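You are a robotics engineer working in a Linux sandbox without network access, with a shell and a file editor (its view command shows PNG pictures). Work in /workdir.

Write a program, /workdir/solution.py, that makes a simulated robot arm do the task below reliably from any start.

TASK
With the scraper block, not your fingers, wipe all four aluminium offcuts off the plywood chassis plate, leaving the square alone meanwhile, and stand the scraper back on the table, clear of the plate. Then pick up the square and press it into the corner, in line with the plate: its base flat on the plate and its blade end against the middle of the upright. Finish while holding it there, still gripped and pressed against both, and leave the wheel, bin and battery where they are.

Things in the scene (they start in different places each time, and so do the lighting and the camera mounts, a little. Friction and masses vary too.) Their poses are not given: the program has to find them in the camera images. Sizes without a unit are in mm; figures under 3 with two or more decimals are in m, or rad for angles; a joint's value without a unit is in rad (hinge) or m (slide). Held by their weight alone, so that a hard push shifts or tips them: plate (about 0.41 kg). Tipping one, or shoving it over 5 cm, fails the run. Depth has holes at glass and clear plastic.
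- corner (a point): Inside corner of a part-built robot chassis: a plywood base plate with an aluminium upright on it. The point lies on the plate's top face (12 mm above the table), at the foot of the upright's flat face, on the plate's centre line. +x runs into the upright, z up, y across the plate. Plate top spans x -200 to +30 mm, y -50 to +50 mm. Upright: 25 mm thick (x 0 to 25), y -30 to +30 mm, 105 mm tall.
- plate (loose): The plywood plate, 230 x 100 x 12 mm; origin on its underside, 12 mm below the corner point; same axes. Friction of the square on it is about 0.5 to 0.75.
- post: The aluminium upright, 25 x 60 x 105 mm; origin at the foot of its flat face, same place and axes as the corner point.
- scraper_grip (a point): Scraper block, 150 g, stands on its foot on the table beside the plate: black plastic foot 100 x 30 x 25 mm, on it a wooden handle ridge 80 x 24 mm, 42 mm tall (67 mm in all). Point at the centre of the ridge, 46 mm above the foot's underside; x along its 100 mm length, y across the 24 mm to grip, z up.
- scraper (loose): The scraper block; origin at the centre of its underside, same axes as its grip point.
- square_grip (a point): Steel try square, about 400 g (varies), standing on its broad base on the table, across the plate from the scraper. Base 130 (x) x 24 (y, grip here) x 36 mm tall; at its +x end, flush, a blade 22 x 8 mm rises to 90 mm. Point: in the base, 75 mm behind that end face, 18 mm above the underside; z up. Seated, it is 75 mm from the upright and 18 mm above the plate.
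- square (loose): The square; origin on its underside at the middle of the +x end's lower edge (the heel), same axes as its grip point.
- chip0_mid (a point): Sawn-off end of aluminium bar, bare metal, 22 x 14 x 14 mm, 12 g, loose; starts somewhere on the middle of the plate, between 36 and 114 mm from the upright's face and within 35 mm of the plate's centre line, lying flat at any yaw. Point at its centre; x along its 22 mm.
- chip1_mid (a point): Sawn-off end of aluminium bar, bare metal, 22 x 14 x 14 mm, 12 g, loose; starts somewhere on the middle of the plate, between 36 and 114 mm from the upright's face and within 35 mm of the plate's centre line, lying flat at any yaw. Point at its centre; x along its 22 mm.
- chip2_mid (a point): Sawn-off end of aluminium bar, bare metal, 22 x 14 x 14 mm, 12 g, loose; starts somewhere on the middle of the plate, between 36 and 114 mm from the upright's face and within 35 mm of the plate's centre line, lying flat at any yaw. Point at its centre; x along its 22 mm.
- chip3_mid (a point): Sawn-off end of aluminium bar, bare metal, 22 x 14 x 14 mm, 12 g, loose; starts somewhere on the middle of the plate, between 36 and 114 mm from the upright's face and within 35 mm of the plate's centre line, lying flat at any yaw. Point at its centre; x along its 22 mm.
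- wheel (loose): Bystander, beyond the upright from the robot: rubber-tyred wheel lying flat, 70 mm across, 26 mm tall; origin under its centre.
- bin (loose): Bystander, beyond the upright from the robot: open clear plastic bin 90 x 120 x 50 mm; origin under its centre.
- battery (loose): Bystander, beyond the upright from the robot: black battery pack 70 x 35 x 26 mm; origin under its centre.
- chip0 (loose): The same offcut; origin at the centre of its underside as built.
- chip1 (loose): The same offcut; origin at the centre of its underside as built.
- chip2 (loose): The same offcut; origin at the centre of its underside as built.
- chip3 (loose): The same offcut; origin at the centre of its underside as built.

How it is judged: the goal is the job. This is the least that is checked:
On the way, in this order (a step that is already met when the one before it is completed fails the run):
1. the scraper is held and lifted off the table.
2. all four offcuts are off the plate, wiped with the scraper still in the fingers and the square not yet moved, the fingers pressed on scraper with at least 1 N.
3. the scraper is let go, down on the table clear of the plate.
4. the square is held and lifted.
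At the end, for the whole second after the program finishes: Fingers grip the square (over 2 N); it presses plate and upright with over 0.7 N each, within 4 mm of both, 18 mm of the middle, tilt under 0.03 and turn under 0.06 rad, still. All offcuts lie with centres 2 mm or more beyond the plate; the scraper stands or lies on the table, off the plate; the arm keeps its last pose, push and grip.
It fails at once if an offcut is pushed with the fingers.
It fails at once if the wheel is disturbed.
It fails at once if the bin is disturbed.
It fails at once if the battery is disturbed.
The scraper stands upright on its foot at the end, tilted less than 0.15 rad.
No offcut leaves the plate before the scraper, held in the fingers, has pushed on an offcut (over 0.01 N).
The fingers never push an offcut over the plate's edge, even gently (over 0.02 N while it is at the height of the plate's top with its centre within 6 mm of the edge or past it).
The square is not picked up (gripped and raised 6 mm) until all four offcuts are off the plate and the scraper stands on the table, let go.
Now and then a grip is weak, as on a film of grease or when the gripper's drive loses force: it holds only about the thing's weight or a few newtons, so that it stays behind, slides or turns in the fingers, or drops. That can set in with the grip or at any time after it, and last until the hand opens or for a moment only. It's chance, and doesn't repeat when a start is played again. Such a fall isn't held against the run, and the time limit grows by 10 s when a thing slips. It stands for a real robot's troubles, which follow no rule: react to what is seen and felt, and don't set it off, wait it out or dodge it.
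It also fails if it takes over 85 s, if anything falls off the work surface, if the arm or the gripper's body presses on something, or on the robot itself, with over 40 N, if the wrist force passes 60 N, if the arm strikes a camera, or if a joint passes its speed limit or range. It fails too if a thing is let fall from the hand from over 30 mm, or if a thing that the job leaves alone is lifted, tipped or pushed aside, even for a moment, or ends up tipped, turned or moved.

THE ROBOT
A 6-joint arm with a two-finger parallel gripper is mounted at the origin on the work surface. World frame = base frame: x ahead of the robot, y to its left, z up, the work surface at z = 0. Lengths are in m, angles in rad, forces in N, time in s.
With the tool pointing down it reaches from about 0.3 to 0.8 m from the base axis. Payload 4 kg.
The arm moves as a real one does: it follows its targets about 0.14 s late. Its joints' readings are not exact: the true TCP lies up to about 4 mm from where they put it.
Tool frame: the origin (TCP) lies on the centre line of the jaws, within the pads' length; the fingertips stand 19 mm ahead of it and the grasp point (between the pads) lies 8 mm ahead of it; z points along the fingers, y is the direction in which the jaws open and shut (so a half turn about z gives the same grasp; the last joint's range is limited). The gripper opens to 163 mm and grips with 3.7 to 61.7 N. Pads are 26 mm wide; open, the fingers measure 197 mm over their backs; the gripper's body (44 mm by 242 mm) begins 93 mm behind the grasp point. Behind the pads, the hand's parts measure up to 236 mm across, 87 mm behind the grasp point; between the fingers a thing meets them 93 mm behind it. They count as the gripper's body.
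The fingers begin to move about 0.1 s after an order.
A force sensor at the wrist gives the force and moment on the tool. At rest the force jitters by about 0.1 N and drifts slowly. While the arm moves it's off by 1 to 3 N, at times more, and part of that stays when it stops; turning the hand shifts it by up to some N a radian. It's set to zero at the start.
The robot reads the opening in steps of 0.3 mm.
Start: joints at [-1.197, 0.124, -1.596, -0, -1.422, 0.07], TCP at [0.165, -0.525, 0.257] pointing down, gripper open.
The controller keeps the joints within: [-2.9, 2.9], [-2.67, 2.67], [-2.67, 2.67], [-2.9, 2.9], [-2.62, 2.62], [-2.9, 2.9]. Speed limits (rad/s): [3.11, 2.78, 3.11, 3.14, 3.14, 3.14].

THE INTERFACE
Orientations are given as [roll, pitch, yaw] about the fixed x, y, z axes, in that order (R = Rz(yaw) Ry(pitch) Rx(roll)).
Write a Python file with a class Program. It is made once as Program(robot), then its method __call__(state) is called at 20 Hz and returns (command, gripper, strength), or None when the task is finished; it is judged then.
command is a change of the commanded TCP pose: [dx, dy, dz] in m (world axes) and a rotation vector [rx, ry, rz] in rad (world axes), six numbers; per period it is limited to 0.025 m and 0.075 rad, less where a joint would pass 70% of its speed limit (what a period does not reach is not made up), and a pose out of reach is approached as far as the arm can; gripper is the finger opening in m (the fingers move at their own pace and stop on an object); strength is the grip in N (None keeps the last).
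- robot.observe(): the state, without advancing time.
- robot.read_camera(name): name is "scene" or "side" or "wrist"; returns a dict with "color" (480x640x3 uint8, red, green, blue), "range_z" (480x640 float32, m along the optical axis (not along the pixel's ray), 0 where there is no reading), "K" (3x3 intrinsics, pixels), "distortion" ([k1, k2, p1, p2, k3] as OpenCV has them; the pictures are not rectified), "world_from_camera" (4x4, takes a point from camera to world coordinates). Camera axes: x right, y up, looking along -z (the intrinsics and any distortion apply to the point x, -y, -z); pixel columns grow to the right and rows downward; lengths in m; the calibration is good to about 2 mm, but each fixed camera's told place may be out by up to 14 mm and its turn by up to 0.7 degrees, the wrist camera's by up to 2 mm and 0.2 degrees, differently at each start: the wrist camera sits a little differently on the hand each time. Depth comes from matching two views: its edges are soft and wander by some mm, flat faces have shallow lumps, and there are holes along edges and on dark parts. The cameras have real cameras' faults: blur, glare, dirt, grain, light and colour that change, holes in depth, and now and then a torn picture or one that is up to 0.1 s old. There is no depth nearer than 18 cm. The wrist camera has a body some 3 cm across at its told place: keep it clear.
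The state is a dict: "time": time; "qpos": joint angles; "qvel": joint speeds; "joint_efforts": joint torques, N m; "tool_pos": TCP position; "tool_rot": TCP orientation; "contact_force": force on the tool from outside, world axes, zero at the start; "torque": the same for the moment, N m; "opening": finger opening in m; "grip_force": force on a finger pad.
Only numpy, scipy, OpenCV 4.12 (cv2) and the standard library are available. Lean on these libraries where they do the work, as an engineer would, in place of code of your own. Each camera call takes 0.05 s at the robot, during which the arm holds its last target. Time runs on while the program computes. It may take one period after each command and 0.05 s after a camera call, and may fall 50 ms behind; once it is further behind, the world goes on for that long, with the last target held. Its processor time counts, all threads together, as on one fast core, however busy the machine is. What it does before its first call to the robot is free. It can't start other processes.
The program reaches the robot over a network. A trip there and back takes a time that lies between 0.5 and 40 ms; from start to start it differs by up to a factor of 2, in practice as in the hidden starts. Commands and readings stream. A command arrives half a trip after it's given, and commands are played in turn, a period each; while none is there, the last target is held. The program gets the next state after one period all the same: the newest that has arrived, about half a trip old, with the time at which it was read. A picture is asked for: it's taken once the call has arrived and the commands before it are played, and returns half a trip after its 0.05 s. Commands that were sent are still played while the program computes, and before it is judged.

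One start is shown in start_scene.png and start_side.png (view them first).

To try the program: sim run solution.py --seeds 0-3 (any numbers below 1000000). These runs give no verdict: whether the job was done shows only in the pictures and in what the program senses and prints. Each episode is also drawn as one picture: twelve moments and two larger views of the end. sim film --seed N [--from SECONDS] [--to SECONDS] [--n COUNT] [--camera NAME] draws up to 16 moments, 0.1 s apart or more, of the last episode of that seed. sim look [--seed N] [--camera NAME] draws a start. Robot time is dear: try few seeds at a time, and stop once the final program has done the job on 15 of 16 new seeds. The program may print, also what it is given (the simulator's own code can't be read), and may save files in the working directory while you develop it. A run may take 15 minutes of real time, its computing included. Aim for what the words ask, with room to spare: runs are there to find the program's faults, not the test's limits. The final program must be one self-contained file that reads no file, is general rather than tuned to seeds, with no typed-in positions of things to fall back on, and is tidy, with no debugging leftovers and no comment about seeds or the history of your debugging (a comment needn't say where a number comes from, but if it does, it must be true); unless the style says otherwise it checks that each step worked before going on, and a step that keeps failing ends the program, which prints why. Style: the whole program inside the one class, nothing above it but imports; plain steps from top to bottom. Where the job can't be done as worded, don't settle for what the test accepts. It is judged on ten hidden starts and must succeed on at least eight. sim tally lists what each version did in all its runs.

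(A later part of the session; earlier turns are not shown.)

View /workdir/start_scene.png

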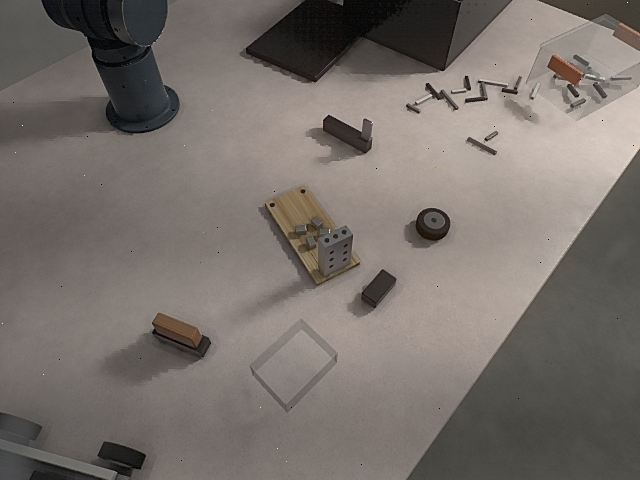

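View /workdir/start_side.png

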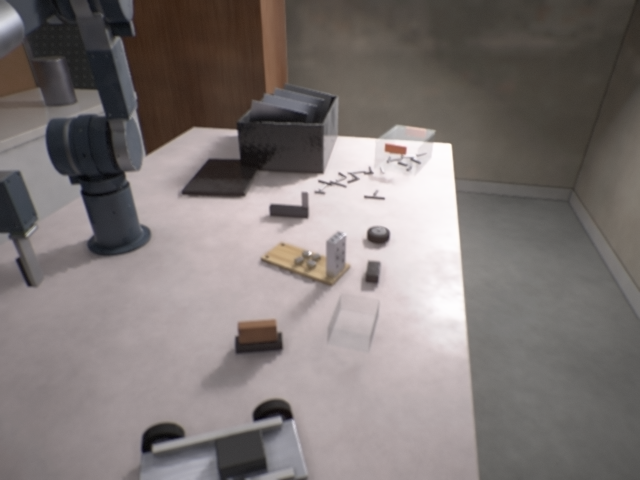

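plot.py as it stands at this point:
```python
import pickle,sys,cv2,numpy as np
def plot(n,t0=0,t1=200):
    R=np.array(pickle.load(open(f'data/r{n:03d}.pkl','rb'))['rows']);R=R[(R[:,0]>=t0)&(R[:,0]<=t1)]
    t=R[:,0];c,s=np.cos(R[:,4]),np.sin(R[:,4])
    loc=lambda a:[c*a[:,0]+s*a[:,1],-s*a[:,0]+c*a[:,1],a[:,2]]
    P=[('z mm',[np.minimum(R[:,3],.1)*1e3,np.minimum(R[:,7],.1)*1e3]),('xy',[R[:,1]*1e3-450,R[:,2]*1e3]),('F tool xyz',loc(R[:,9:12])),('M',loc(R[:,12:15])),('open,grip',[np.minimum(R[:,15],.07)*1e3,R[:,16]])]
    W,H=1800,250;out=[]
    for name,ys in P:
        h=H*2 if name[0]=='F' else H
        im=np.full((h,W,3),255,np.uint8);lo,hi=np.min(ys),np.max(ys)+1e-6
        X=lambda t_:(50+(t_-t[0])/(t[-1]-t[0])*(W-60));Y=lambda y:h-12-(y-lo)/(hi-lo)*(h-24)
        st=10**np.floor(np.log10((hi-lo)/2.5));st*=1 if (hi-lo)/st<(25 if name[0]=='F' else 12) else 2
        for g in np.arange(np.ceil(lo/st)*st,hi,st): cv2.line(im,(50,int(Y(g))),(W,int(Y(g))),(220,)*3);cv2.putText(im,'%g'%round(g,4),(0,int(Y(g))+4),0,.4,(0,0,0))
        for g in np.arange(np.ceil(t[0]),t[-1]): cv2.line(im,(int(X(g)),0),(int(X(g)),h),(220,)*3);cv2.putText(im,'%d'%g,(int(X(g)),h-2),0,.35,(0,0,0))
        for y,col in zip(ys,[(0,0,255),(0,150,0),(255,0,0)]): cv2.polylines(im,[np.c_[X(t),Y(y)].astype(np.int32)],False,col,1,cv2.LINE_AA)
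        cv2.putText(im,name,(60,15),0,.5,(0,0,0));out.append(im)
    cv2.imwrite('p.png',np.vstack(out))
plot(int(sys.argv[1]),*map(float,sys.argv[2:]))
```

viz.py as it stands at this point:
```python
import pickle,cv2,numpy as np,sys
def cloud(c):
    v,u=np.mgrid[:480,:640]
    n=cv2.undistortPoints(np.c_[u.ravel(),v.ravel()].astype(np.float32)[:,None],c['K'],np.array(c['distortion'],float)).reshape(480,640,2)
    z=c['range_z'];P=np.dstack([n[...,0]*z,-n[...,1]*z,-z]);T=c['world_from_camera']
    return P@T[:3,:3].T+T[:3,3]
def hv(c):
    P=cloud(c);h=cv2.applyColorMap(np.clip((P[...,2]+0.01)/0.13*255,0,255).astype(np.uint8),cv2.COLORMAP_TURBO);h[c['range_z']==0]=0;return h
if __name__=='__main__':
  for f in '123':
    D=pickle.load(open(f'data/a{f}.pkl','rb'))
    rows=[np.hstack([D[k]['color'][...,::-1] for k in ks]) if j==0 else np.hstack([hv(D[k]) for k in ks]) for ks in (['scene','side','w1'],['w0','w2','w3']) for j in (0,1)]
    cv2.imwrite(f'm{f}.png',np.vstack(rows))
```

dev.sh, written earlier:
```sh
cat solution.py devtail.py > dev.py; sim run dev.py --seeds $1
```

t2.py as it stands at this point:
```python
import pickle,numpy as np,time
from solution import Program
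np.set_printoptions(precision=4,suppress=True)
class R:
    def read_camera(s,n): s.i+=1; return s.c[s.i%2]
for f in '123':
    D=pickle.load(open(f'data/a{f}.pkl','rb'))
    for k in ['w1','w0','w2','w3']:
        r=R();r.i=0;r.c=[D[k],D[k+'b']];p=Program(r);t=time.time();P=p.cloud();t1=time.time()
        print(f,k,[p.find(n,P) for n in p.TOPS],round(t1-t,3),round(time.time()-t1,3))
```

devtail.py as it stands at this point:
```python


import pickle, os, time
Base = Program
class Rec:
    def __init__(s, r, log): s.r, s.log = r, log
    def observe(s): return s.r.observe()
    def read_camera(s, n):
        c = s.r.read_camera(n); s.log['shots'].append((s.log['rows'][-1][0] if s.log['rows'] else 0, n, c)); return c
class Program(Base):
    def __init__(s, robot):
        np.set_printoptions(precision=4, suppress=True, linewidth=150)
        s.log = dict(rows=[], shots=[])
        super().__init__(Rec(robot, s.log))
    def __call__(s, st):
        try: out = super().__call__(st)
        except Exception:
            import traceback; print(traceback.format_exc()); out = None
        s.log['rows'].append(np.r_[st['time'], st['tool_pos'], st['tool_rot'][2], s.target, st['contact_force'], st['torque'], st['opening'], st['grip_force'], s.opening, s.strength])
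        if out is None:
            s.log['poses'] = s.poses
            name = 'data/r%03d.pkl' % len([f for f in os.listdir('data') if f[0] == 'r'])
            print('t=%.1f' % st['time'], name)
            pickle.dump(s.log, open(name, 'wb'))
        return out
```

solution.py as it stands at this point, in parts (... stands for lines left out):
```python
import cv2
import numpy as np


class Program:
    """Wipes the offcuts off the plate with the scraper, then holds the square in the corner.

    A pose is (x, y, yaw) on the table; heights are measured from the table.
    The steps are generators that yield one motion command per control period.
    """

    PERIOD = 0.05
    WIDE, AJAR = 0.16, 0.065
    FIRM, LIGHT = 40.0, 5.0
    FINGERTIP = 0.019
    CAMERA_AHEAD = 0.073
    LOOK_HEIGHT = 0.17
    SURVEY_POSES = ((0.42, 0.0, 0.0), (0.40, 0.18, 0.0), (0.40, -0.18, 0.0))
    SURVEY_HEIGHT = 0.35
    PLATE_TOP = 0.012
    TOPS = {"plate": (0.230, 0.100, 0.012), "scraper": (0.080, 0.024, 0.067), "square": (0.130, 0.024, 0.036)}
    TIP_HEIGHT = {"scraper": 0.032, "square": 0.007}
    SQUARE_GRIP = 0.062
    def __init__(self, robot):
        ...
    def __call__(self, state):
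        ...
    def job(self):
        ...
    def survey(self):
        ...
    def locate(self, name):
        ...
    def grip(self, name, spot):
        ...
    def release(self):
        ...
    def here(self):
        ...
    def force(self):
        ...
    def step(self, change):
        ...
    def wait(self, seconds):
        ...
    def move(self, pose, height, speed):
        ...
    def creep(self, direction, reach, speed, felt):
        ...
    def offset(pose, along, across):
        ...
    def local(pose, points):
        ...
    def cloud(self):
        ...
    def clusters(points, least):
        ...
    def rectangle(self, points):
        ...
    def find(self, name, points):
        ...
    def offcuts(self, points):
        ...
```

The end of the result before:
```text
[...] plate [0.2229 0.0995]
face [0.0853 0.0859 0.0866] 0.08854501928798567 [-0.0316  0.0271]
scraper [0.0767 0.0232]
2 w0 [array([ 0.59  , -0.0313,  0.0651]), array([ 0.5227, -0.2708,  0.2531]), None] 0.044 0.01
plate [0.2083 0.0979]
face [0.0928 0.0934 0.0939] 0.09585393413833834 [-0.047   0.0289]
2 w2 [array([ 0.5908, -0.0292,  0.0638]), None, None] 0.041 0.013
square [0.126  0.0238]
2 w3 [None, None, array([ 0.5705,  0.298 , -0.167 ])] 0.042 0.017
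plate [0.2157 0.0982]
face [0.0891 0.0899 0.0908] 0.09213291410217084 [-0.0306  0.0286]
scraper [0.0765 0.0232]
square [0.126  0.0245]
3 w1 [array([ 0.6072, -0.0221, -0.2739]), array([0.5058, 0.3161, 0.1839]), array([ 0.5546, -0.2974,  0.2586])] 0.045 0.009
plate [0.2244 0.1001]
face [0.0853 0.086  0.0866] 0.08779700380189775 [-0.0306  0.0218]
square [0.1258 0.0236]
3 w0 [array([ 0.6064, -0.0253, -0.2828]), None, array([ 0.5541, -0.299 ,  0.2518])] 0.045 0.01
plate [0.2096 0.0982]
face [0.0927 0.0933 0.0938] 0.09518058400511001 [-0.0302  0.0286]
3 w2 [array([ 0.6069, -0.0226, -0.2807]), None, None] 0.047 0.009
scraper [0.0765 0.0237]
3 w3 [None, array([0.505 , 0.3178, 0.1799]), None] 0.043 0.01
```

```bash
cd /workdir; bash dev.sh 1-2; python3 plot.py 0
```

View /workdir/p.png

```text
seed 1: ran (29.83 s)
  peaks (forces smoothed over 0.04 s; joint_speed as a share of its limit): {'wrist_N': 8.61, 'joint_speed': 0.38}
  printed:
    plate [0.2226 0.0986]
    face [0.0858 0.0872 0.0885] 0.08867847844214657 [-0.0309  0.0287]
    scraper [0.0758 0.0246]
    square [0.1269 0.0251]
    plate [0.2163 0.0988]
    face [0.0892 0.09   0.0907] 0.09187219286201156 [-0.0304  0.0301]
    plate [0.6325 0.0593 0.3238] [0.632  0.0561 0.3109] 0.0018613451644418834
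    scraper [0.0765 0.0232]
    scraper [ 0.5757  0.3082 -0.1791] [ 0.5767  0.3089 -0.1951] 0.0022106687906324482
    left 0
    plate [0.632  0.0561 0.3109] None 0.0022106687906324482
    Gave up: lost sight of the plate
    t=28.4 data/r001.pkl
seed 2: ran (30.36 s, 0.08 s of it while the program computed)
  peaks (forces smoothed over 0.04 s; joint_speed as a share of its limit): {'wrist_N': 8.15, 'joint_speed': 0.33}
  printed:
    plate [0.2172 0.0983]
    face [0.0864 0.0876 0.0888] 0.09139631715347846 [-0.0305  0.0295]
    scraper [0.0743 0.0244]
    square [0.1232 0.0257]
    plate [0.2161 0.0988]
    face [0.0892 0.0897 0.0903] 0.09194493703283718 [-0.0324  0.0284]
    plate [ 0.6073 -0.0225 -0.2832] [ 0.6071 -0.0214 -0.2726] 0.0022965788346607685
    scraper [0.0772 0.0225]
    scraper [0.5054 0.3164 0.1693] [0.5048 0.3185 0.1864] 0.002729888881397042
    left 0
    plate [ 0.6071 -0.0214 -0.2726] None 0.002729888881397042
    Gave up: lost sight of the plate
    t=28.8 data/r000.pkl
seed 1 drawn, picture: /workdir/pics/film_6_1.png
seed 2 drawn, picture: /workdir/pics/film_6_2.png
2 run
```

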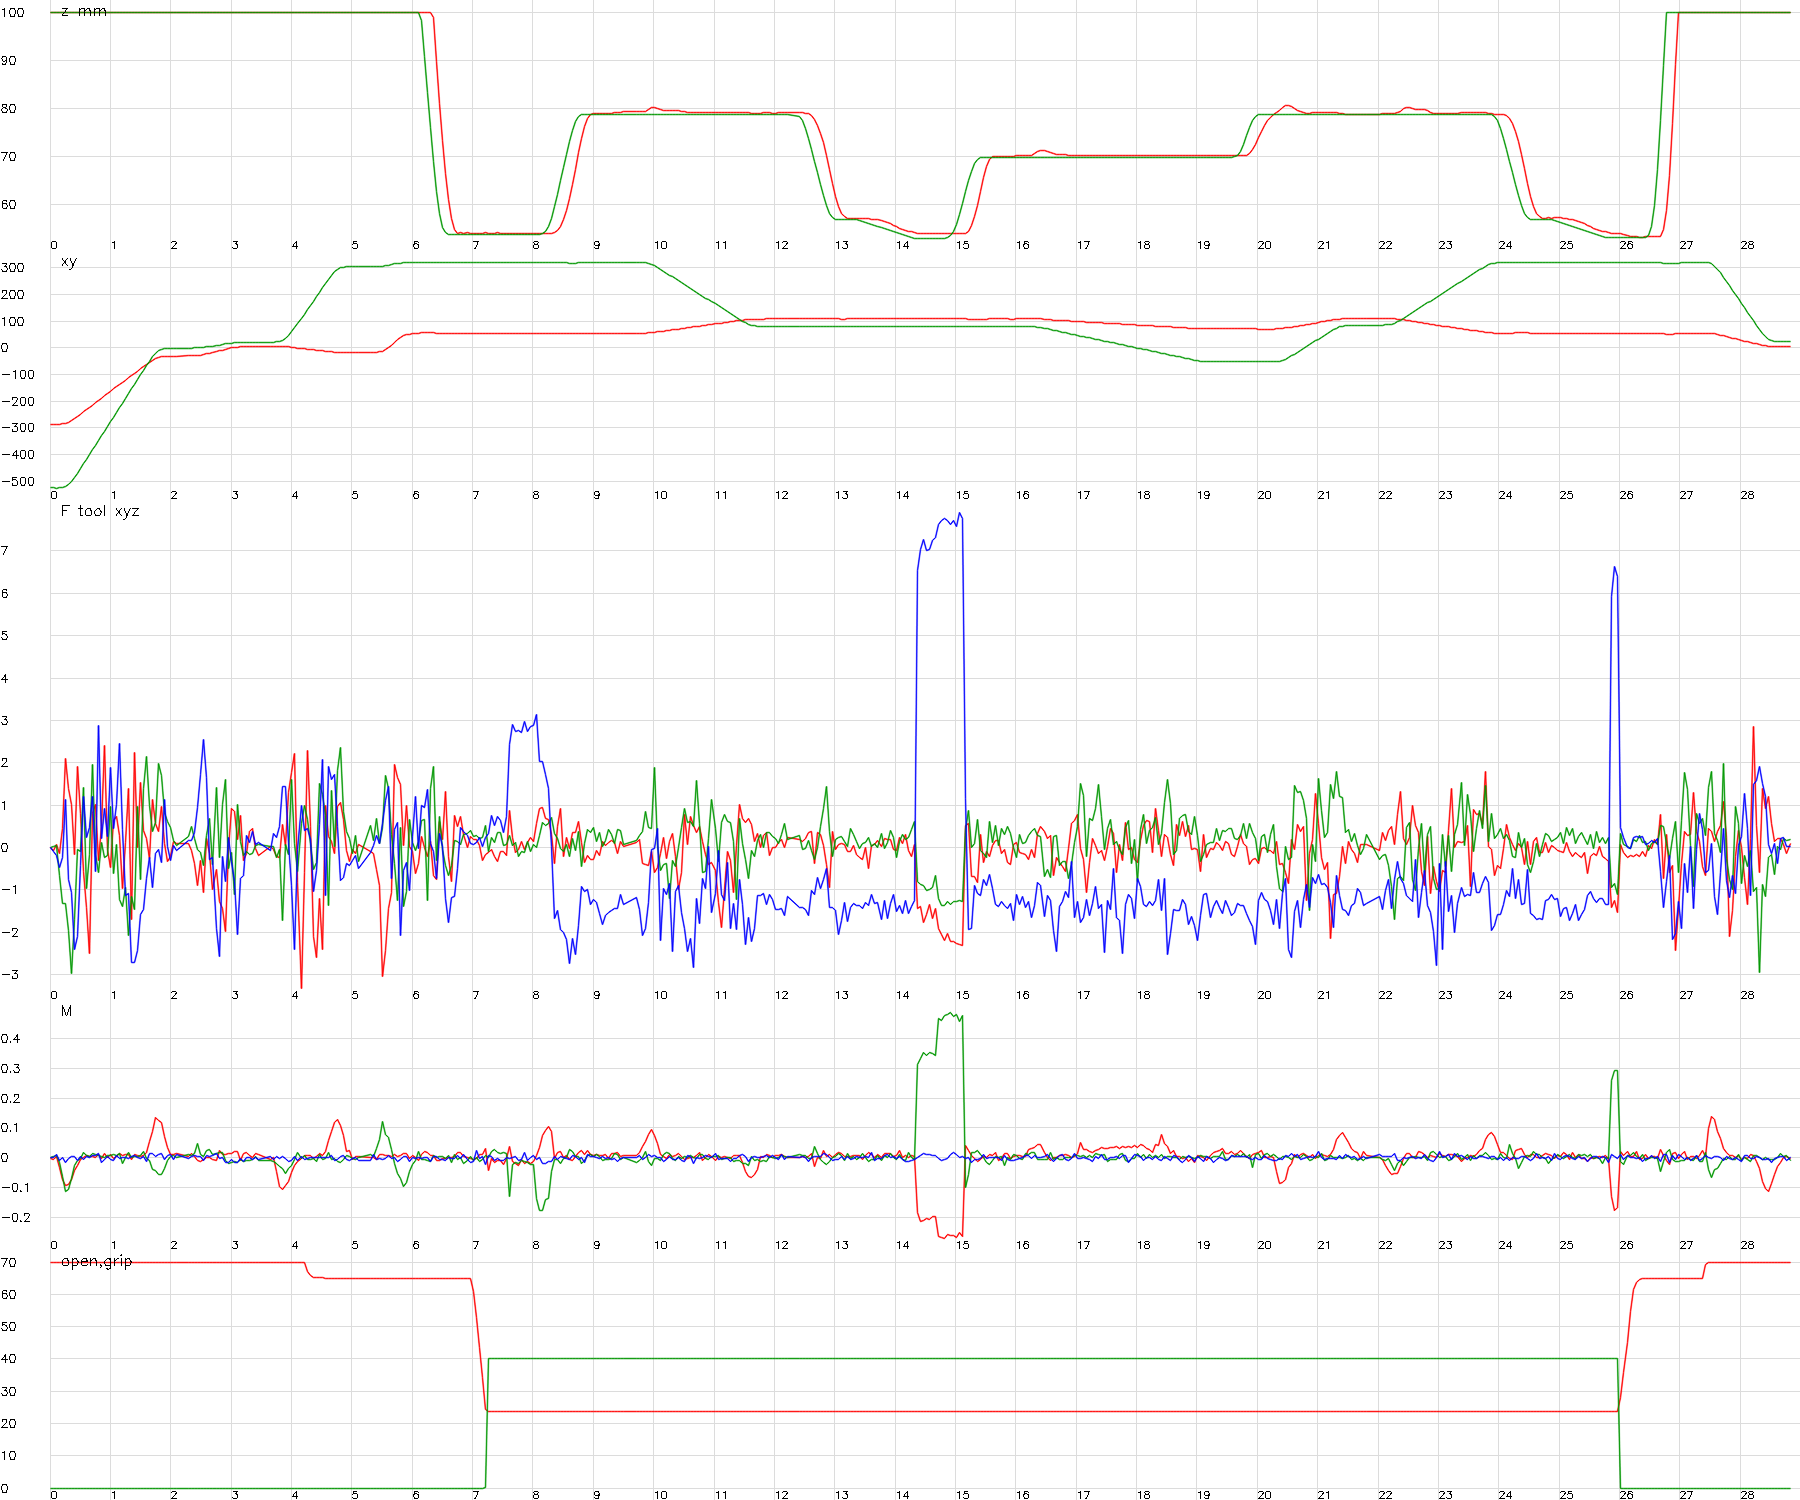

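```bash
cd /workdir; cat > shots.py <<'E'
from viz import *
L=pickle.load(open(f'data/r{int(sys.argv[1]):03d}.pkl','rb'))
S=L['shots'][::3]
print([(i,round(s[0],1)) for i,s in enumerate(S)])
if len(sys.argv)>2: S=[S[int(i)] for i in sys.argv[2:]]
T=[]
for t,n,c in S:
    col=c['color'][...,::-1].astype(float);col=np.clip(col*120/col[:370].mean(),0,255).astype(np.uint8)
    im=np.vstack([col[:375],hv(c)[:375]]);cv2.putText(im,'%.1f'%t,(5,20),0,.7,(0,0,255),2);T.append(im)
while len(T)%3:T.append(T[0]*0)
cv2.imwrite('m.png',np.vstack([np.hstack(T[i:i+3]) for i in range(0,len(T),3)]))
E
python3 shots.py 0 1 2 3 4 5 6
```

View /workdir/m.png

View /workdir/pics/film_6_1.png

```text
[(0, np.float64(2.0)), (1, np.float64(3.4)), (2, np.float64(5.1)), (3, np.float64(9.5)), (4, np.float64(12.2)), (5, np.float64(21.8)), (6, np.float64(28.8))]
```

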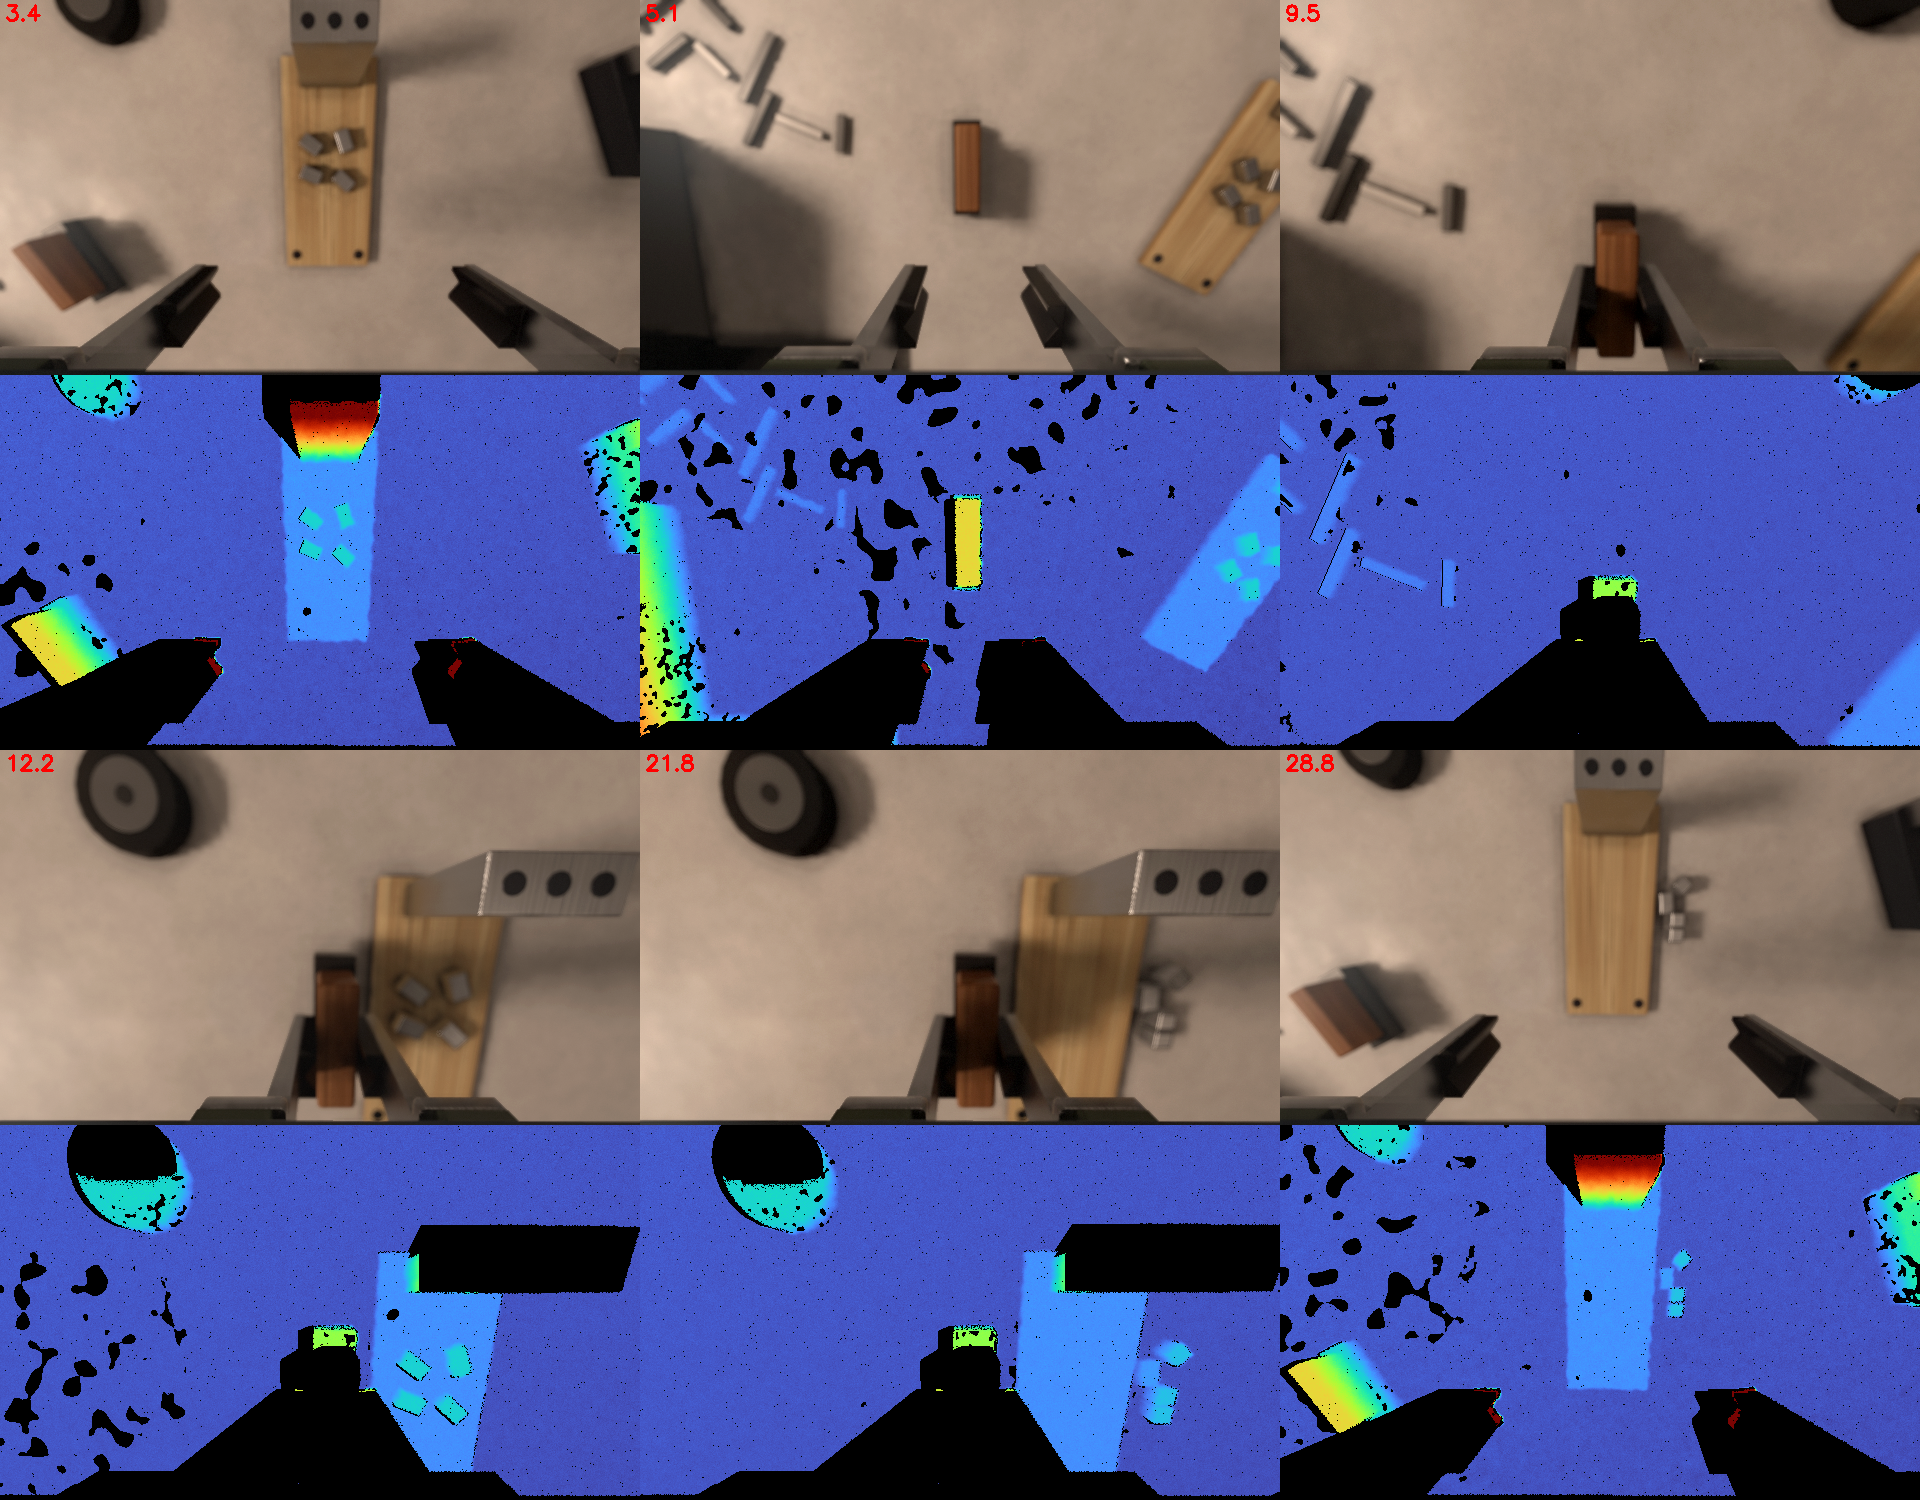

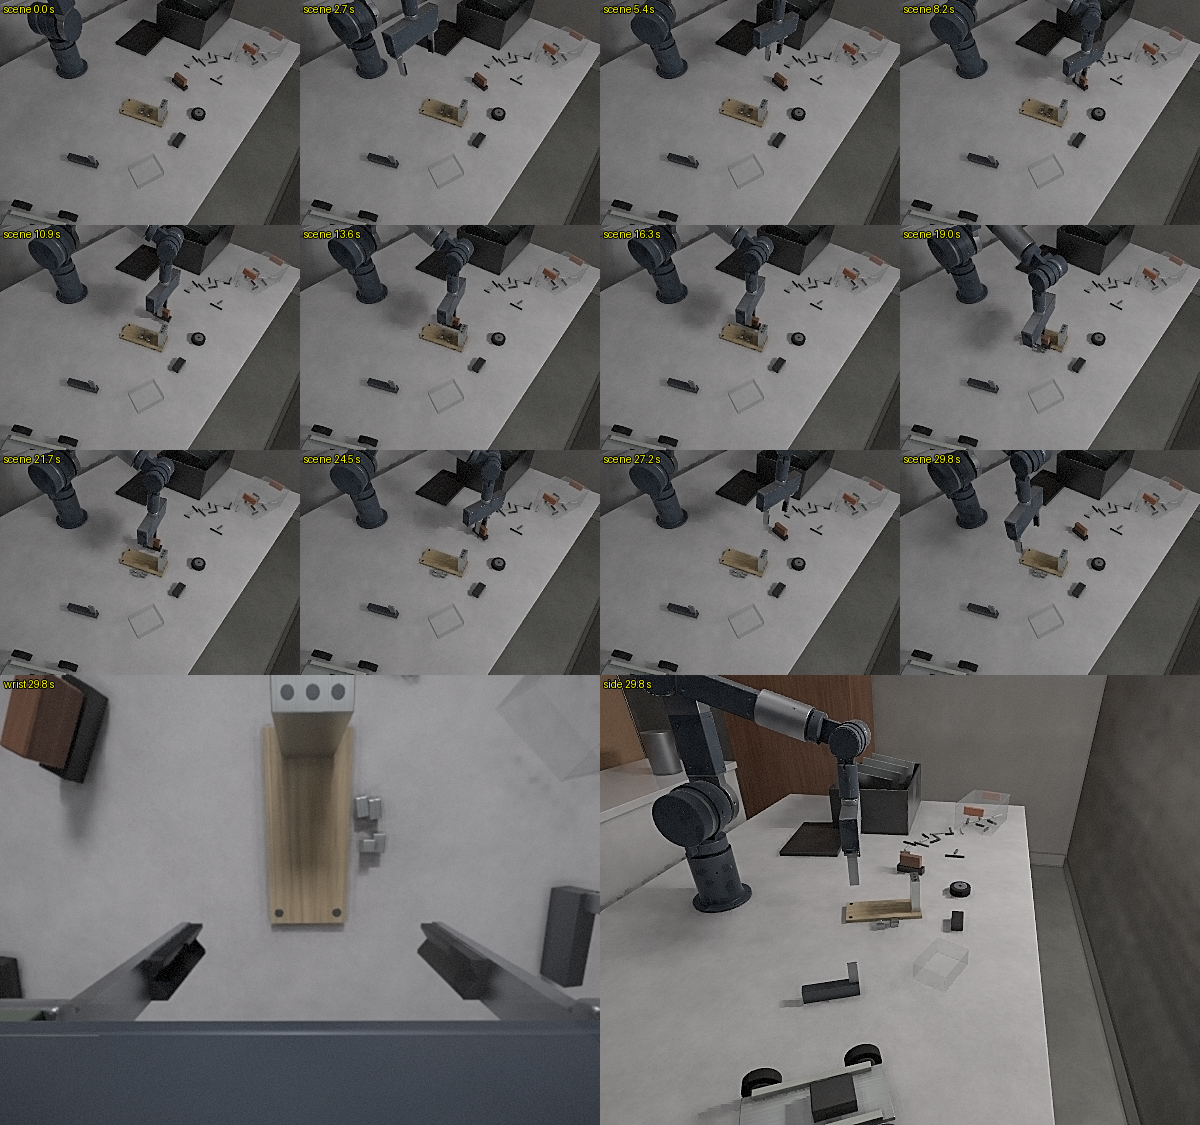

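```bash
cd /workdir; cat > solution.py <<'E'
from collections import deque

import cv2
import numpy as np
from scipy.optimize import least_squares
from scipy.stats import binned_statistic


class Program:
    """Wipes the offcuts off the plate with the scraper, then holds the square in the corner.

    The hand always points down, and things are found in the wrist camera's depth.
    A pose is (x, y, yaw); a height is measured from the table; units are m, rad, N and s.
    The steps are generators that yield one motion command per control period.
    """

    class Slip(Exception):
        """The held thing is no longer surely in its place in the fingers."""

    class Failure(Exception):
        """A step cannot be completed."""

    PERIOD = 0.05
    TRIES = 4

    # Hand
    WIDE, AJAR = 0.16, 0.052
    GRIP = 40.0
    FINGERTIP = 0.019
    CAMERA_AHEAD = 0.073

    # Things: top face (length, width, height), its middle along the thing, where to grip, and weight
    TOP = {"plate": (0.230, 0.100, 0.012), "scraper": (0.080, 0.024, 0.067), "square": (0.130, 0.024, 0.036)}
    MIDDLE = {"plate": -0.085, "scraper": 0.0, "square": -0.065}
    GRIP_ALONG = {"scraper": 0.0, "square": -0.062}
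    TIP_HEIGHT = {"scraper": 0.032, "square": 0.006}
    WEIGHT = {"scraper": 1.5, "square": 3.9}
    PLATE_TOP, PLATE_EDGE = 0.012, 0.050

    # Heights of the hand when it looks, and of a held thing's underside
    SURVEY_HEIGHT, LOOK_HEIGHT = 0.35, 0.17
    LIFT, CARRY, WIPE = 0.035, 0.019, 0.016

    # In the plate's frame: the strip of table beside it, and the line behind the offcuts
    BESIDE, BEHIND = 0.085, -0.225

    # Final forces on the plate
    PRESS_DOWN, PRESS_AHEAD = 3.0, 3.6

    def __init__(self, robot):
        self.robot = robot
        self.opening = self.WIDE
        self.forces = deque(maxlen=10)
        self.table = 0.0
        self.poses, self.stands_at = {}, {}
        self.steps = self.job()

    def __call__(self, state):
        self.state = state
        self.forces.append(state["contact_force"])
        try:
            return next(self.steps), self.opening, self.GRIP
        except StopIteration:
            print("Done: the square is pressed into the corner.")
        except self.Failure as reason:
            print(f"Stopped: {reason}.")
        return None

    # ---- The job ----

    def job(self):
        self.target = np.r_[self.state["tool_pos"], self.state["tool_rot"][2]]
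        yield from self.survey()
        yield from self.inspect_plate()
        self.scraper_home = self.poses["scraper"]

        for _ in range(self.TRIES):
            yield from self.use("scraper", self.wipe_and_put_back)
            yield from self.locate("scraper")
            if self.stands_at["scraper"] > self.PLATE_TOP / 2:
                continue
            yield from self.inspect_plate()
            if not len(self.offcuts):
                break
        else:
            raise self.Failure("could not leave the plate clear of offcuts and scraper")

        yield from self.use("square", self.seat_square)

    def use(self, name, work):
        """Picks a thing up and does some work with it; after a slip, puts it down and starts over."""
        self.side = np.sign(self.on_plate(self.poses[name])[1])
        for _ in range(self.TRIES):
            try:
                yield from self.locate(name)
                yield from self.pick_up(name)
                yield from work()
                return
            except self.Slip as sign:
                print(f"At {self.state['time']:.1f} s the {name} needs a new grip: {sign}.")
                yield from self.put_down_safely(name)
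                yield from self.inspect_plate()
        raise self.Failure(f"could not keep hold of the {name}")

    def wipe_and_put_back(self):
        """Strokes across the plate, away from the scraper's own side, until no offcut is seen on it."""
        for _ in range(self.TRIES):
            if not len(self.offcuts):
                break
            along = min((self.offcuts[:, 0].min() + self.offcuts[:, 0].max()) / 2, -0.064)
            start = self.plate_pose(along, self.side * self.BESIDE)
            yield from self.carry(start, self.CARRY, 0.15)
            yield from self.touch_down(0.0)
            yield from self.carry(start, self.WIPE, 0.05)
            yield from self.carry(self.plate_pose(along, -self.side * 0.054), self.WIPE, 0.05)
            yield from self.carry(self.here(), self.CARRY, 0.05)
            yield from self.carry(start, self.CARRY, 0.12)
            yield from self.wait(0.3)
            self.offcuts = self.find_offcuts(self.scan())
        else:
            if len(self.offcuts):
                raise self.Failure("offcuts stay on the plate however often it is wiped")

        yield from self.carry(self.plate_pose(self.on_plate(self.here())[0], self.side * self.BESIDE), self.CARRY, 0.12)
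        yield from self.carry(self.scraper_home, self.CARRY, 0.15)
        yield from self.lower()
        yield from self.let_go()
        self.poses["scraper"] = self.scraper_home

    def seat_square(self):
        """Brings the square round the fallen offcuts and along the plate, then presses it home."""
        if self.stands_at["square"] < self.PLATE_TOP / 2:
            yield from self.carry(self.plate_pose(self.BEHIND, self.side * 0.14), self.CARRY, 0.15)
            yield from self.carry(self.plate_pose(self.BEHIND, self.side * self.BESIDE), self.CARRY, 0.15)
            yield from self.touch_down(0.0)
            yield from self.carry(self.here(), self.CARRY, 0.05)
            yield from self.carry(self.plate_pose(self.BEHIND, 0.0), self.CARRY, 0.10)
        yield from self.carry(self.plate_pose(self.GRIP_ALONG["square"] - 0.011, 0.0), self.CARRY, 0.12)
        yield from self.touch_down(self.PLATE_TOP)

        # Just clear of the plate, the only thing to feel is the upright.
        yield from self.move(self.here(), self.height() + 0.001, 0.01)
        hanging = yield from self.weigh()
        yaw = self.poses["plate"][2]
        ahead = np.array([np.cos(yaw), np.sin(yaw), 0.0])
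        touched = yield from self.creep(ahead, 0.020, 0.004, lambda: (hanging - self.force(3)) @ ahead > 0.9)
        if not touched:
            raise self.Slip("the upright was not felt")
        yield from self.press(ahead, hanging)

    def press(self, ahead, hanging):
        yield from self.creep(ahead, 0.002, 0.002, lambda: False)
        yield from self.wait(0.5)
        for n in range(120):
            load = self.force(3) - hanging
            push, down = -load @ ahead, load[2]
            change = ahead * np.clip((self.PRESS_AHEAD - push) * 1e-5, -1e-4, 1e-4) * (down > 1.5)
            change[2] = np.clip((down - self.PRESS_DOWN) * 1.5e-5, -1e-4, 1e-4)
            yield from self.step(np.r_[change, 0.0])
        yield from self.wait(2)
        self.scan()

    # ---- Handling ----

    def pick_up(self, name):
        """Grips a thing, lifts it well clear and checks that its weight hangs on the hand."""
        spot = self.offset(self.poses[name], self.GRIP_ALONG[name], 0.0)
        surface = self.PLATE_TOP if self.stands_at[name] > self.PLATE_TOP / 2 else 0.0
        yield from self.move(spot, 0.135, 0.3)
        yield from self.move(spot, surface + self.TIP_HEIGHT[name] + self.FINGERTIP, 0.15)
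        self.unloaded = (yield from self.weigh())[2]
        self.opening = 0.0
        yield from self.wait(0.5)
        self.held, self.grip_height = name, self.height() - surface
        self.check_fingers()

        # A little backwards too, in case it stands against the upright.
        yield from self.move(self.offset(spot, -0.003, 0.0), self.grip_height + self.LIFT, 0.06)
        yield from self.check_weight()
        self.moment = np.array(self.state["torque"])
        yield from self.carry(self.here(), self.CARRY, 0.06)

    def carry(self, pose, clearance, speed):
        """Moves the held thing, stopping to check on it whenever it feels wrong."""
        for _ in range(self.TRIES):
            stopped = yield from self.move(pose, self.grip_height + clearance, speed, self.feels_wrong)
            if not stopped:
                return
            print("alarm", self.state["time"], self.force(8)[2] - self.unloaded, self.state["torque"] - self.moment)
            yield from self.check_weight()
            if self.snagged():
                break
        raise self.Slip("it catches on something")

    def feels_wrong(self):
        self.check_fingers()
        return self.snagged() or self.unloaded - self.force(10)[2] < 0.3 * self.WEIGHT[self.held]

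    def snagged(self):
        return np.linalg.norm((self.state["torque"] - self.moment)[:2]) > 0.35

    def check_fingers(self):
        if not 0.020 < self.state["opening"] < 0.028:
            raise self.Slip("it is not squarely between the fingers")
        if self.state["grip_force"] < self.GRIP / 2:
            raise self.Slip("the grip is weak")

    def check_weight(self):
        load = self.unloaded - (yield from self.weigh())[2]
        print("weight", round(load, 2))
        self.check_fingers()
        if load < 0.45 * self.WEIGHT[self.held]:
            raise self.Slip("its weight is not on the hand")

    def lower(self):
        """Lowers the held thing until it stands on something, then eases off. Tells whether it does."""
        reach = self.target[2] - self.table - self.grip_height + 0.003
        touched = yield from self.creep([0, 0, -1], reach, 0.007, lambda: self.force(1)[2] > self.unloaded + 2.0)
        self.touch_height = self.height()
        yield from self.step(np.array([0.0, 0.0, self.state["tool_pos"][2] - self.target[2], 0.0]))
        return touched

    def touch_down(self, surface):
        """A thing that has slid or turned in the fingers meets a surface too early."""
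        touched = yield from self.lower()
        self.check_fingers()
        print("touch", touched, round(1000 * (self.touch_height - self.grip_height - surface), 2))
        if not touched or abs(self.touch_height - self.grip_height - surface) > 0.0015:
            raise self.Slip("it has shifted in the fingers")
        yield from self.move(self.here(), self.touch_height + 0.001, 0.01)

    def put_down_safely(self, name):
        """Lets go of a slipping thing where it can stand: on the table or the plate, not across an edge."""
        if self.state["opening"] > 0.015:
            along, across = self.on_plate(self.here())
            height = self.target[2] - self.table
            if across * self.side < -0.033:
                yield from self.move(self.plate_pose(along, -self.side * 0.03), height, 0.05)
            elif abs(across) < 0.068 and (abs(across) > 0.033 or along < -0.185):
                along = self.BEHIND if name == "square" else along
                yield from self.move(self.plate_pose(along, self.side * self.BESIDE), height, 0.05)
            yield from self.lower()
        self.poses[name] = self.offset(self.here(), -self.GRIP_ALONG[name], 0.0)
        yield from self.let_go()

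    def let_go(self):
        self.opening = self.AJAR
        yield from self.wait(0.5)
        if self.state["opening"] < self.AJAR - 0.008:
            raise self.Failure("the fingers do not open")
        yield from self.move(self.here(), self.LOOK_HEIGHT, 0.25)

    # ---- Motion and force ----

    def here(self):
        return self.target[[0, 1, 3]]

    def height(self):
        return self.state["tool_pos"][2] - self.table

    def force(self, samples):
        return np.mean(list(self.forces)[-samples:], axis=0)

    def weigh(self):
        """The wrist force once the arm has come to rest."""
        yield from self.wait(0.5)
        return self.force(5)

    def step(self, change):
        """Shifts the target by (x, y, z, yaw) for one period."""
        self.target = self.target + change
        yield np.r_[change[:3], 0.0, 0.0, change[3]]

    def wait(self, seconds):
        for _ in range(round(seconds / self.PERIOD)):
            yield from self.step(np.zeros(4))

    def move(self, pose, height, speed, stop=None):
        """Moves in a straight line with a soft start and end. Tells whether `stop` cut it short."""
        change = np.array([pose[0], pose[1], self.table + height, pose[2]]) - self.target
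        seconds = max(np.linalg.norm(change[:3]) / speed, abs(change[3]) / 1.0, self.PERIOD)
        shares = np.convolve(np.ones(int(np.ceil(seconds / self.PERIOD))), np.hanning(9)[1:-1])
        for share in shares / shares.sum():
            if stop and stop():
                return True
            yield from self.step(change * share)
        return False

    def creep(self, direction, reach, speed, felt):
        """Moves slowly until something is felt. Tells whether it was, within reach."""
        for _ in range(round(reach / speed / self.PERIOD)):
            if felt():
                return True
            yield from self.step(np.r_[direction, 0.0] * speed * self.PERIOD)
        return felt()

    # ---- Frames ----

    @staticmethod
    def offset(pose, along, across):
        c, s = np.cos(pose[2]), np.sin(pose[2])
        return np.array([pose[0] + c * along - s * across, pose[1] + s * along + c * across, pose[2]])

    @staticmethod
    def local(pose, points):
        c, s = np.cos(pose[2]), np.sin(pose[2])
        return np.c_[(points[:, :2] - pose[:2]) @ np.array([[c, -s], [s, c]]), points[:, 2]]

    def plate_pose(self, along, across):
        return self.offset(self.poses["plate"], along, across)

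    def on_plate(self, pose):
        return self.local(self.poses["plate"], pose[None])[0, :2]

    # ---- Looking ----

    def survey(self):
        """Looks over the arm's workspace from high up until every thing has been seen."""
        for bearing in (0.0, 0.45, -0.45):
            yield from self.move(self.offset((0.0, 0.0, bearing), 0.42, 0.0), self.SURVEY_HEIGHT, 0.4)
            yield from self.wait(0.3)
            points = self.scan()
            for name in self.TOP:
                self.find(name, points)
            if len(self.poses) == len(self.TOP):
                return
        raise self.Failure("cannot find the " + " or the ".join(set(self.TOP) - set(self.poses)))

    def locate(self, name):
        """Measures a thing from right above it, or from a little further off. Returns the points seen."""
        self.opening = self.WIDE if name == "plate" else self.AJAR
        for attempt in range(self.TRIES):
            view = self.offset(self.poses[name], self.MIDDLE[name] - self.CAMERA_AHEAD - 0.01 * attempt, 0.0)
            yield from self.move(view, self.LOOK_HEIGHT + 0.03 * attempt, 0.35)
            yield from self.wait(0.35)
            points = self.scan()
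            if self.find(name, points):
                return points
        raise self.Failure(f"the {name} is not seen standing where it should be")

    def inspect_plate(self):
        self.offcuts = self.find_offcuts((yield from self.locate("plate")))

    def scan(self):
        """Points (x, y, height) of all that stands above the table, from three depth pictures merged."""
        shots = [self.robot.read_camera("wrist") for _ in range(3)]
        ranges = np.sort([shot["range_z"] for shot in shots], axis=0)
        depth = np.where(ranges[1] > 0, ranges[1], ranges[2])
        rows, columns = np.nonzero(depth)
        shot = shots[-1]
        pixels = np.c_[columns, rows].astype(np.float32)[:, None]
        rays = cv2.undistortPoints(pixels, np.asarray(shot["K"]), np.asarray(shot["distortion"], float))[:, 0]
        camera = np.asarray(shot["world_from_camera"])
        seen = np.c_[rays[:, 0], -rays[:, 1], -np.ones(len(rays))] * depth[rows, columns][:, None]
        points = seen @ camera[:3, :3].T + camera[:3, 3]

        # Heights count from the table as this scan sees it, which cancels the arm's error in z.
        design = np.c_[points[:, :2] - camera[:2, 3], np.ones(len(points))]
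        plane = np.zeros(3)
        for band in (0.009, 0.004, 0.002):
            flat = np.flatnonzero(abs(points[:, 2] - design @ plane) < band)[::15]
            plane = np.linalg.lstsq(design[flat], points[flat, 2], rcond=None)[0]
        self.table_seen = plane[2]
        points[:, 2] -= design @ plane
        return points[points[:, 2] > 0.005]

    def find(self, name, points):
        """Looks for a thing by the size and height of its top face, and notes its pose. Tells whether it is there."""
        length, width, height = self.TOP[name]
        raised = 0.0 if name == "plate" else self.PLATE_TOP
        layer = points[(points[:, 2] > height - 0.004) & (points[:, 2] < height + raised + 0.004)]
        matches = []
        for patch in self.clusters(layer, 80):
            if not 0.7 * length < np.hypot(*np.ptp(patch[:, :2], axis=0)) < 1.6 * length:
                continue
            pose, seen_length, fit = self.fit_strip(patch, width)
            near = self.local(pose, points)
            near = near[(abs(near[:, 0]) < length / 2 + 0.005) & (abs(near[:, 1]) < min(width / 2, 0.022))]
            tall = near[near[:, 2] > (0.060 if name == "square" else 0.086)]
            if fit > 0.5 and abs(seen_length / length - 1) < 0.2 and (len(tall) >= 10) == (name != "scraper"):
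                matches.append((fit, pose, seen_length, tall, np.median(patch[:, 2]) - height))
        if not matches:
            return False
        fit, pose, seen_length, tall, self.stands_at[name] = max(matches, key=lambda match: match[0])

        # The plate's origin is on its upright's face and the square's under its blade.
        if name != "scraper" and np.median(tall[:, 0]) < 0:
            pose[2] -= np.copysign(np.pi, pose[2])
            tall[:, :2] *= -1
        if name == "plate":
            pose = self.offset(pose, np.median(tall[tall[:, 2] < 0.110, 0]), 0.0)
        if name == "square":
            pose = self.offset(pose, length - seen_length / 2 - 0.002, 0.0)
        self.poses[name], self.table = pose, self.table_seen
        print(name, pose, round(fit, 2), round(seen_length, 4), round(self.stands_at[name], 4), round(self.table, 4))
        return True

    def find_offcuts(self, points):
        """Points, in the plate's frame, of small things that lie on the plate."""
        near = self.local(self.poses["plate"], points)
        near = near[(near[:, 0] > -0.2) & (near[:, 0] < -0.008) & (abs(near[:, 1]) < self.PLATE_EDGE + 0.001)]
        lumps = self.clusters(near[(near[:, 2] > 0.019) & (near[:, 2] < 0.033)], 25)
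        print("offcuts", [len(l) for l in lumps])
        return np.vstack([np.empty((0, 3))] + lumps)

    @staticmethod
    def clusters(points, least):
        """Groups of at least so many points that touch when seen from above."""
        if len(points) < least:
            return []
        cells = tuple(((points[:, :2] - points[:, :2].min(axis=0)) / 0.002).astype(int).T)
        grid = np.zeros(np.max(cells, axis=1) + 1, np.uint8)
        grid[cells] = 1
        labels = cv2.connectedComponents(cv2.dilate(grid, np.ones((3, 3), np.uint8)))[1][cells]
        return [points[labels == label] for label in np.flatnonzero(np.bincount(labels) >= least)]

    def fit_strip(self, patch, width):
        """Fits two parallel edges to a patch, ignoring whatever lies against them.

        Returns the strip's middle pose, its length and the share of the outline that fits.
        """
        corners = cv2.boxPoints(cv2.minAreaRect(patch[:, :2].astype(np.float32) * 1000))
        edge = max(corners[1] - corners[0], corners[2] - corners[1], key=np.linalg.norm)
        yaw = (np.arctan2(edge[1], edge[0]) + np.pi / 2) % np.pi - np.pi / 2
        pose = np.r_[np.median(patch[:, :2], axis=0), yaw]

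        x, y, _ = self.local(pose, patch).T
        slices = int(np.ptp(x) / 0.004) + 1
        right, bounds, _ = binned_statistic(x, y, "min", slices)
        left = binned_statistic(x, y, "max", slices)[0]
        along, centres = np.tile((bounds[1:] + bounds[:-1]) / 2, 2), np.r_[right + width / 2, left - width / 2]
        along, centres = along[np.isfinite(centres)], centres[np.isfinite(centres)]
        line = least_squares(lambda p: (p[0] + p[1] * along - centres) / 0.002, [np.median(centres), 0.0],
                             loss="cauchy", x_scale=[0.001, 0.01])
        pose = self.offset(pose, 0.0, line.x[0]) + [0.0, 0.0, np.arctan(line.x[1])]

        x, y, _ = self.local(pose, patch).T
        inside = x[abs(y) < width / 2]
        rear, front = np.percentile(inside, [0.5, 99.5]) if len(inside) else (0.0, 0.0)
        return self.offset(pose, (rear + front) / 2, 0.0), front - rear, np.mean(abs(line.fun) < 1.5)
E
sed -i 's/s.opening, s.strength/s.opening, 0/' devtail.py
cat > t2.py <<'E'
import pickle,numpy as np,time,sys
from solution import Program
np.set_printoptions(precision=4,suppress=True)
class R:
    def read_camera(s,n): s.i+=1; return s.c[(s.i-1)%len(s.c)]
def go(c,tag):
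    r=R();r.i=0;r.c=c;p=Program(r);P=p.scan();t1=time.time();print('--',tag)
    [p.find(n,P) for n in p.TOP]
    if 'plate' in p.poses:p.find_offcuts(P)
if len(sys.argv)==1:
  for f in '123':
    D=pickle.load(open(f'data/a{f}.pkl','rb'))
    for k in ['w1','w0','w2','w3']: go([D[k],D[k+'b']],f+k)
for n in sys.argv[1:]:
    S=pickle.load(open(f'data/r{int(n):03d}.pkl','rb'))['shots']
    for i in range(0,len(S),3): go([s[2] for s in S[i:i+3]],(n,round(S[i][0],1)))
E
python3 t2.py; python3 t2.py 0 1
```

```text
-- 1w1
plate [0.6321 0.0589 0.3235] 0.97 0.2227 0.0001 0.0017
scraper [ 0.5748  0.3076 -0.1973] 1.0 0.0756 0.0001 0.0017
square [ 0.5905 -0.3092  0.4464] 0.89 0.1274 0.0001 0.0017
offcuts [169, 144, 160, 148]
-- 1w0
square [ 0.5888 -0.3116  0.438 ] 0.92 0.1276 0.0002 0.0021
-- 1w2
plate [0.6323 0.0578 0.3182] 0.98 0.2243 0.0001 0.0021
offcuts [337, 326, 395, 387]
-- 1w3
scraper [ 0.5738  0.3086 -0.1919] 0.98 0.0751 0.0003 0.002
-- 2w1
plate [ 0.5912 -0.0294  0.0628] 0.93 0.2189 -0.0002 0.0041
scraper [ 0.5238 -0.2684  0.2567] 0.98 0.0765 -0.0003 0.0041
square [ 0.569   0.2973 -0.1636] 0.91 0.126 -0.0002 0.0041
offcuts [163, 143, 147, 144]
-- 2w0
scraper [ 0.5227 -0.2707  0.2488] 1.0 0.0768 -0.0002 0.004
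-- 2w2
plate [ 0.591  -0.0295  0.0651] 0.97 0.2109 -0.0002 0.004
offcuts [345, 324, 355, 334]
-- 2w3
square [ 0.5683  0.2989 -0.1593] 0.89 0.1276 -0.0002 0.0039
-- 3w1
plate [ 0.6072 -0.0225 -0.2802] 0.89 0.2169 0.0 0.0024
scraper [0.5057 0.3162 0.1758] 1.0 0.0768 -0.0001 0.0024
square [ 0.5531 -0.2973  0.2628] 0.82 0.1272 -0.0001 0.0024
offcuts [144, 145, 167, 160]
-- 3w0
square [ 0.5519 -0.3     0.2471] 0.92 0.1271 0.0001 0.0025
-- 3w2
plate [ 0.607  -0.0228 -0.2808] 0.97 0.2125 0.0 0.0025
offcuts [313, 318, 359, 363]
-- 3w3
scraper [0.5049 0.3178 0.1783] 1.0 0.0766 0.0 0.0023
-- ('0', np.float64(2.0))
plate [ 0.607  -0.0223 -0.2792] 0.92 0.2193 -0.0 0.0027
scraper [0.5053 0.3165 0.1687] 0.98 0.0747 -0.0 0.0027
square [ 0.5552 -0.2971  0.2496] 0.92 0.1253 0.0002 0.0027
offcuts [110, 113, 120, 112]
-- ('0', np.float64(3.4))
plate [ 0.6067 -0.0223 -0.2832] 0.97 0.2186 0.0 0.0023
scraper [0.5049 0.3166 0.1838] 1.0 0.0773 0.0 0.0023
offcuts [284, 274, 299, 285]
-- ('0', np.float64(5.1))
scraper [0.5048 0.3184 0.1915] 1.0 0.0774 0.0001 0.0027
-- ('0', np.float64(9.5))
-- ('0', np.float64(12.2))
-- ('0', np.float64(21.8))
-- ('0', np.float64(28.8))
plate [ 0.6068 -0.0228 -0.2847] 0.79 0.2172 -0.0 0.0024
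scraper [0.5042 0.3174 0.1974] 0.98 0.0782 -0.0 0.0024
offcuts []
-- ('1', np.float64(2.0))
plate [0.6326 0.0591 0.3224] 0.97 0.2244 0.0002 0.0018
scraper [ 0.5757  0.3085 -0.1817] 1.0 0.0764 0.0001 0.0018
square [ 0.5903 -0.3095  0.4416] 0.86 0.1289 0.0002 0.0018
offcuts [107, 143, 134, 124]
-- ('1', np.float64(3.4))
plate [0.6318 0.0567 0.3178] 0.92 0.2181 0.0001 0.0019
scraper [ 0.5718  0.3065 -0.2   ] 0.92 0.0728 0.0003 0.0019
offcuts [283, 273, 308, 292]
-- ('1', np.float64(5.1))
plate [0.6329 0.0584 0.3196] 0.81 0.2283 0.0001 0.0022
scraper [ 0.5766  0.3089 -0.2006] 1.0 0.0771 0.0003 0.0022
offcuts [802, 472, 437]
-- ('1', np.float64(9.5))
-- ('1', np.float64(11.9))
-- ('1', np.float64(21.5))
-- ('1', np.float64(28.3))
plate [0.6318 0.0566 0.3182] 0.88 0.2172 0.0001 0.0019
scraper [ 0.5727  0.3093 -0.2087] 0.92 0.0729 0.0003 0.0019
offcuts []
```

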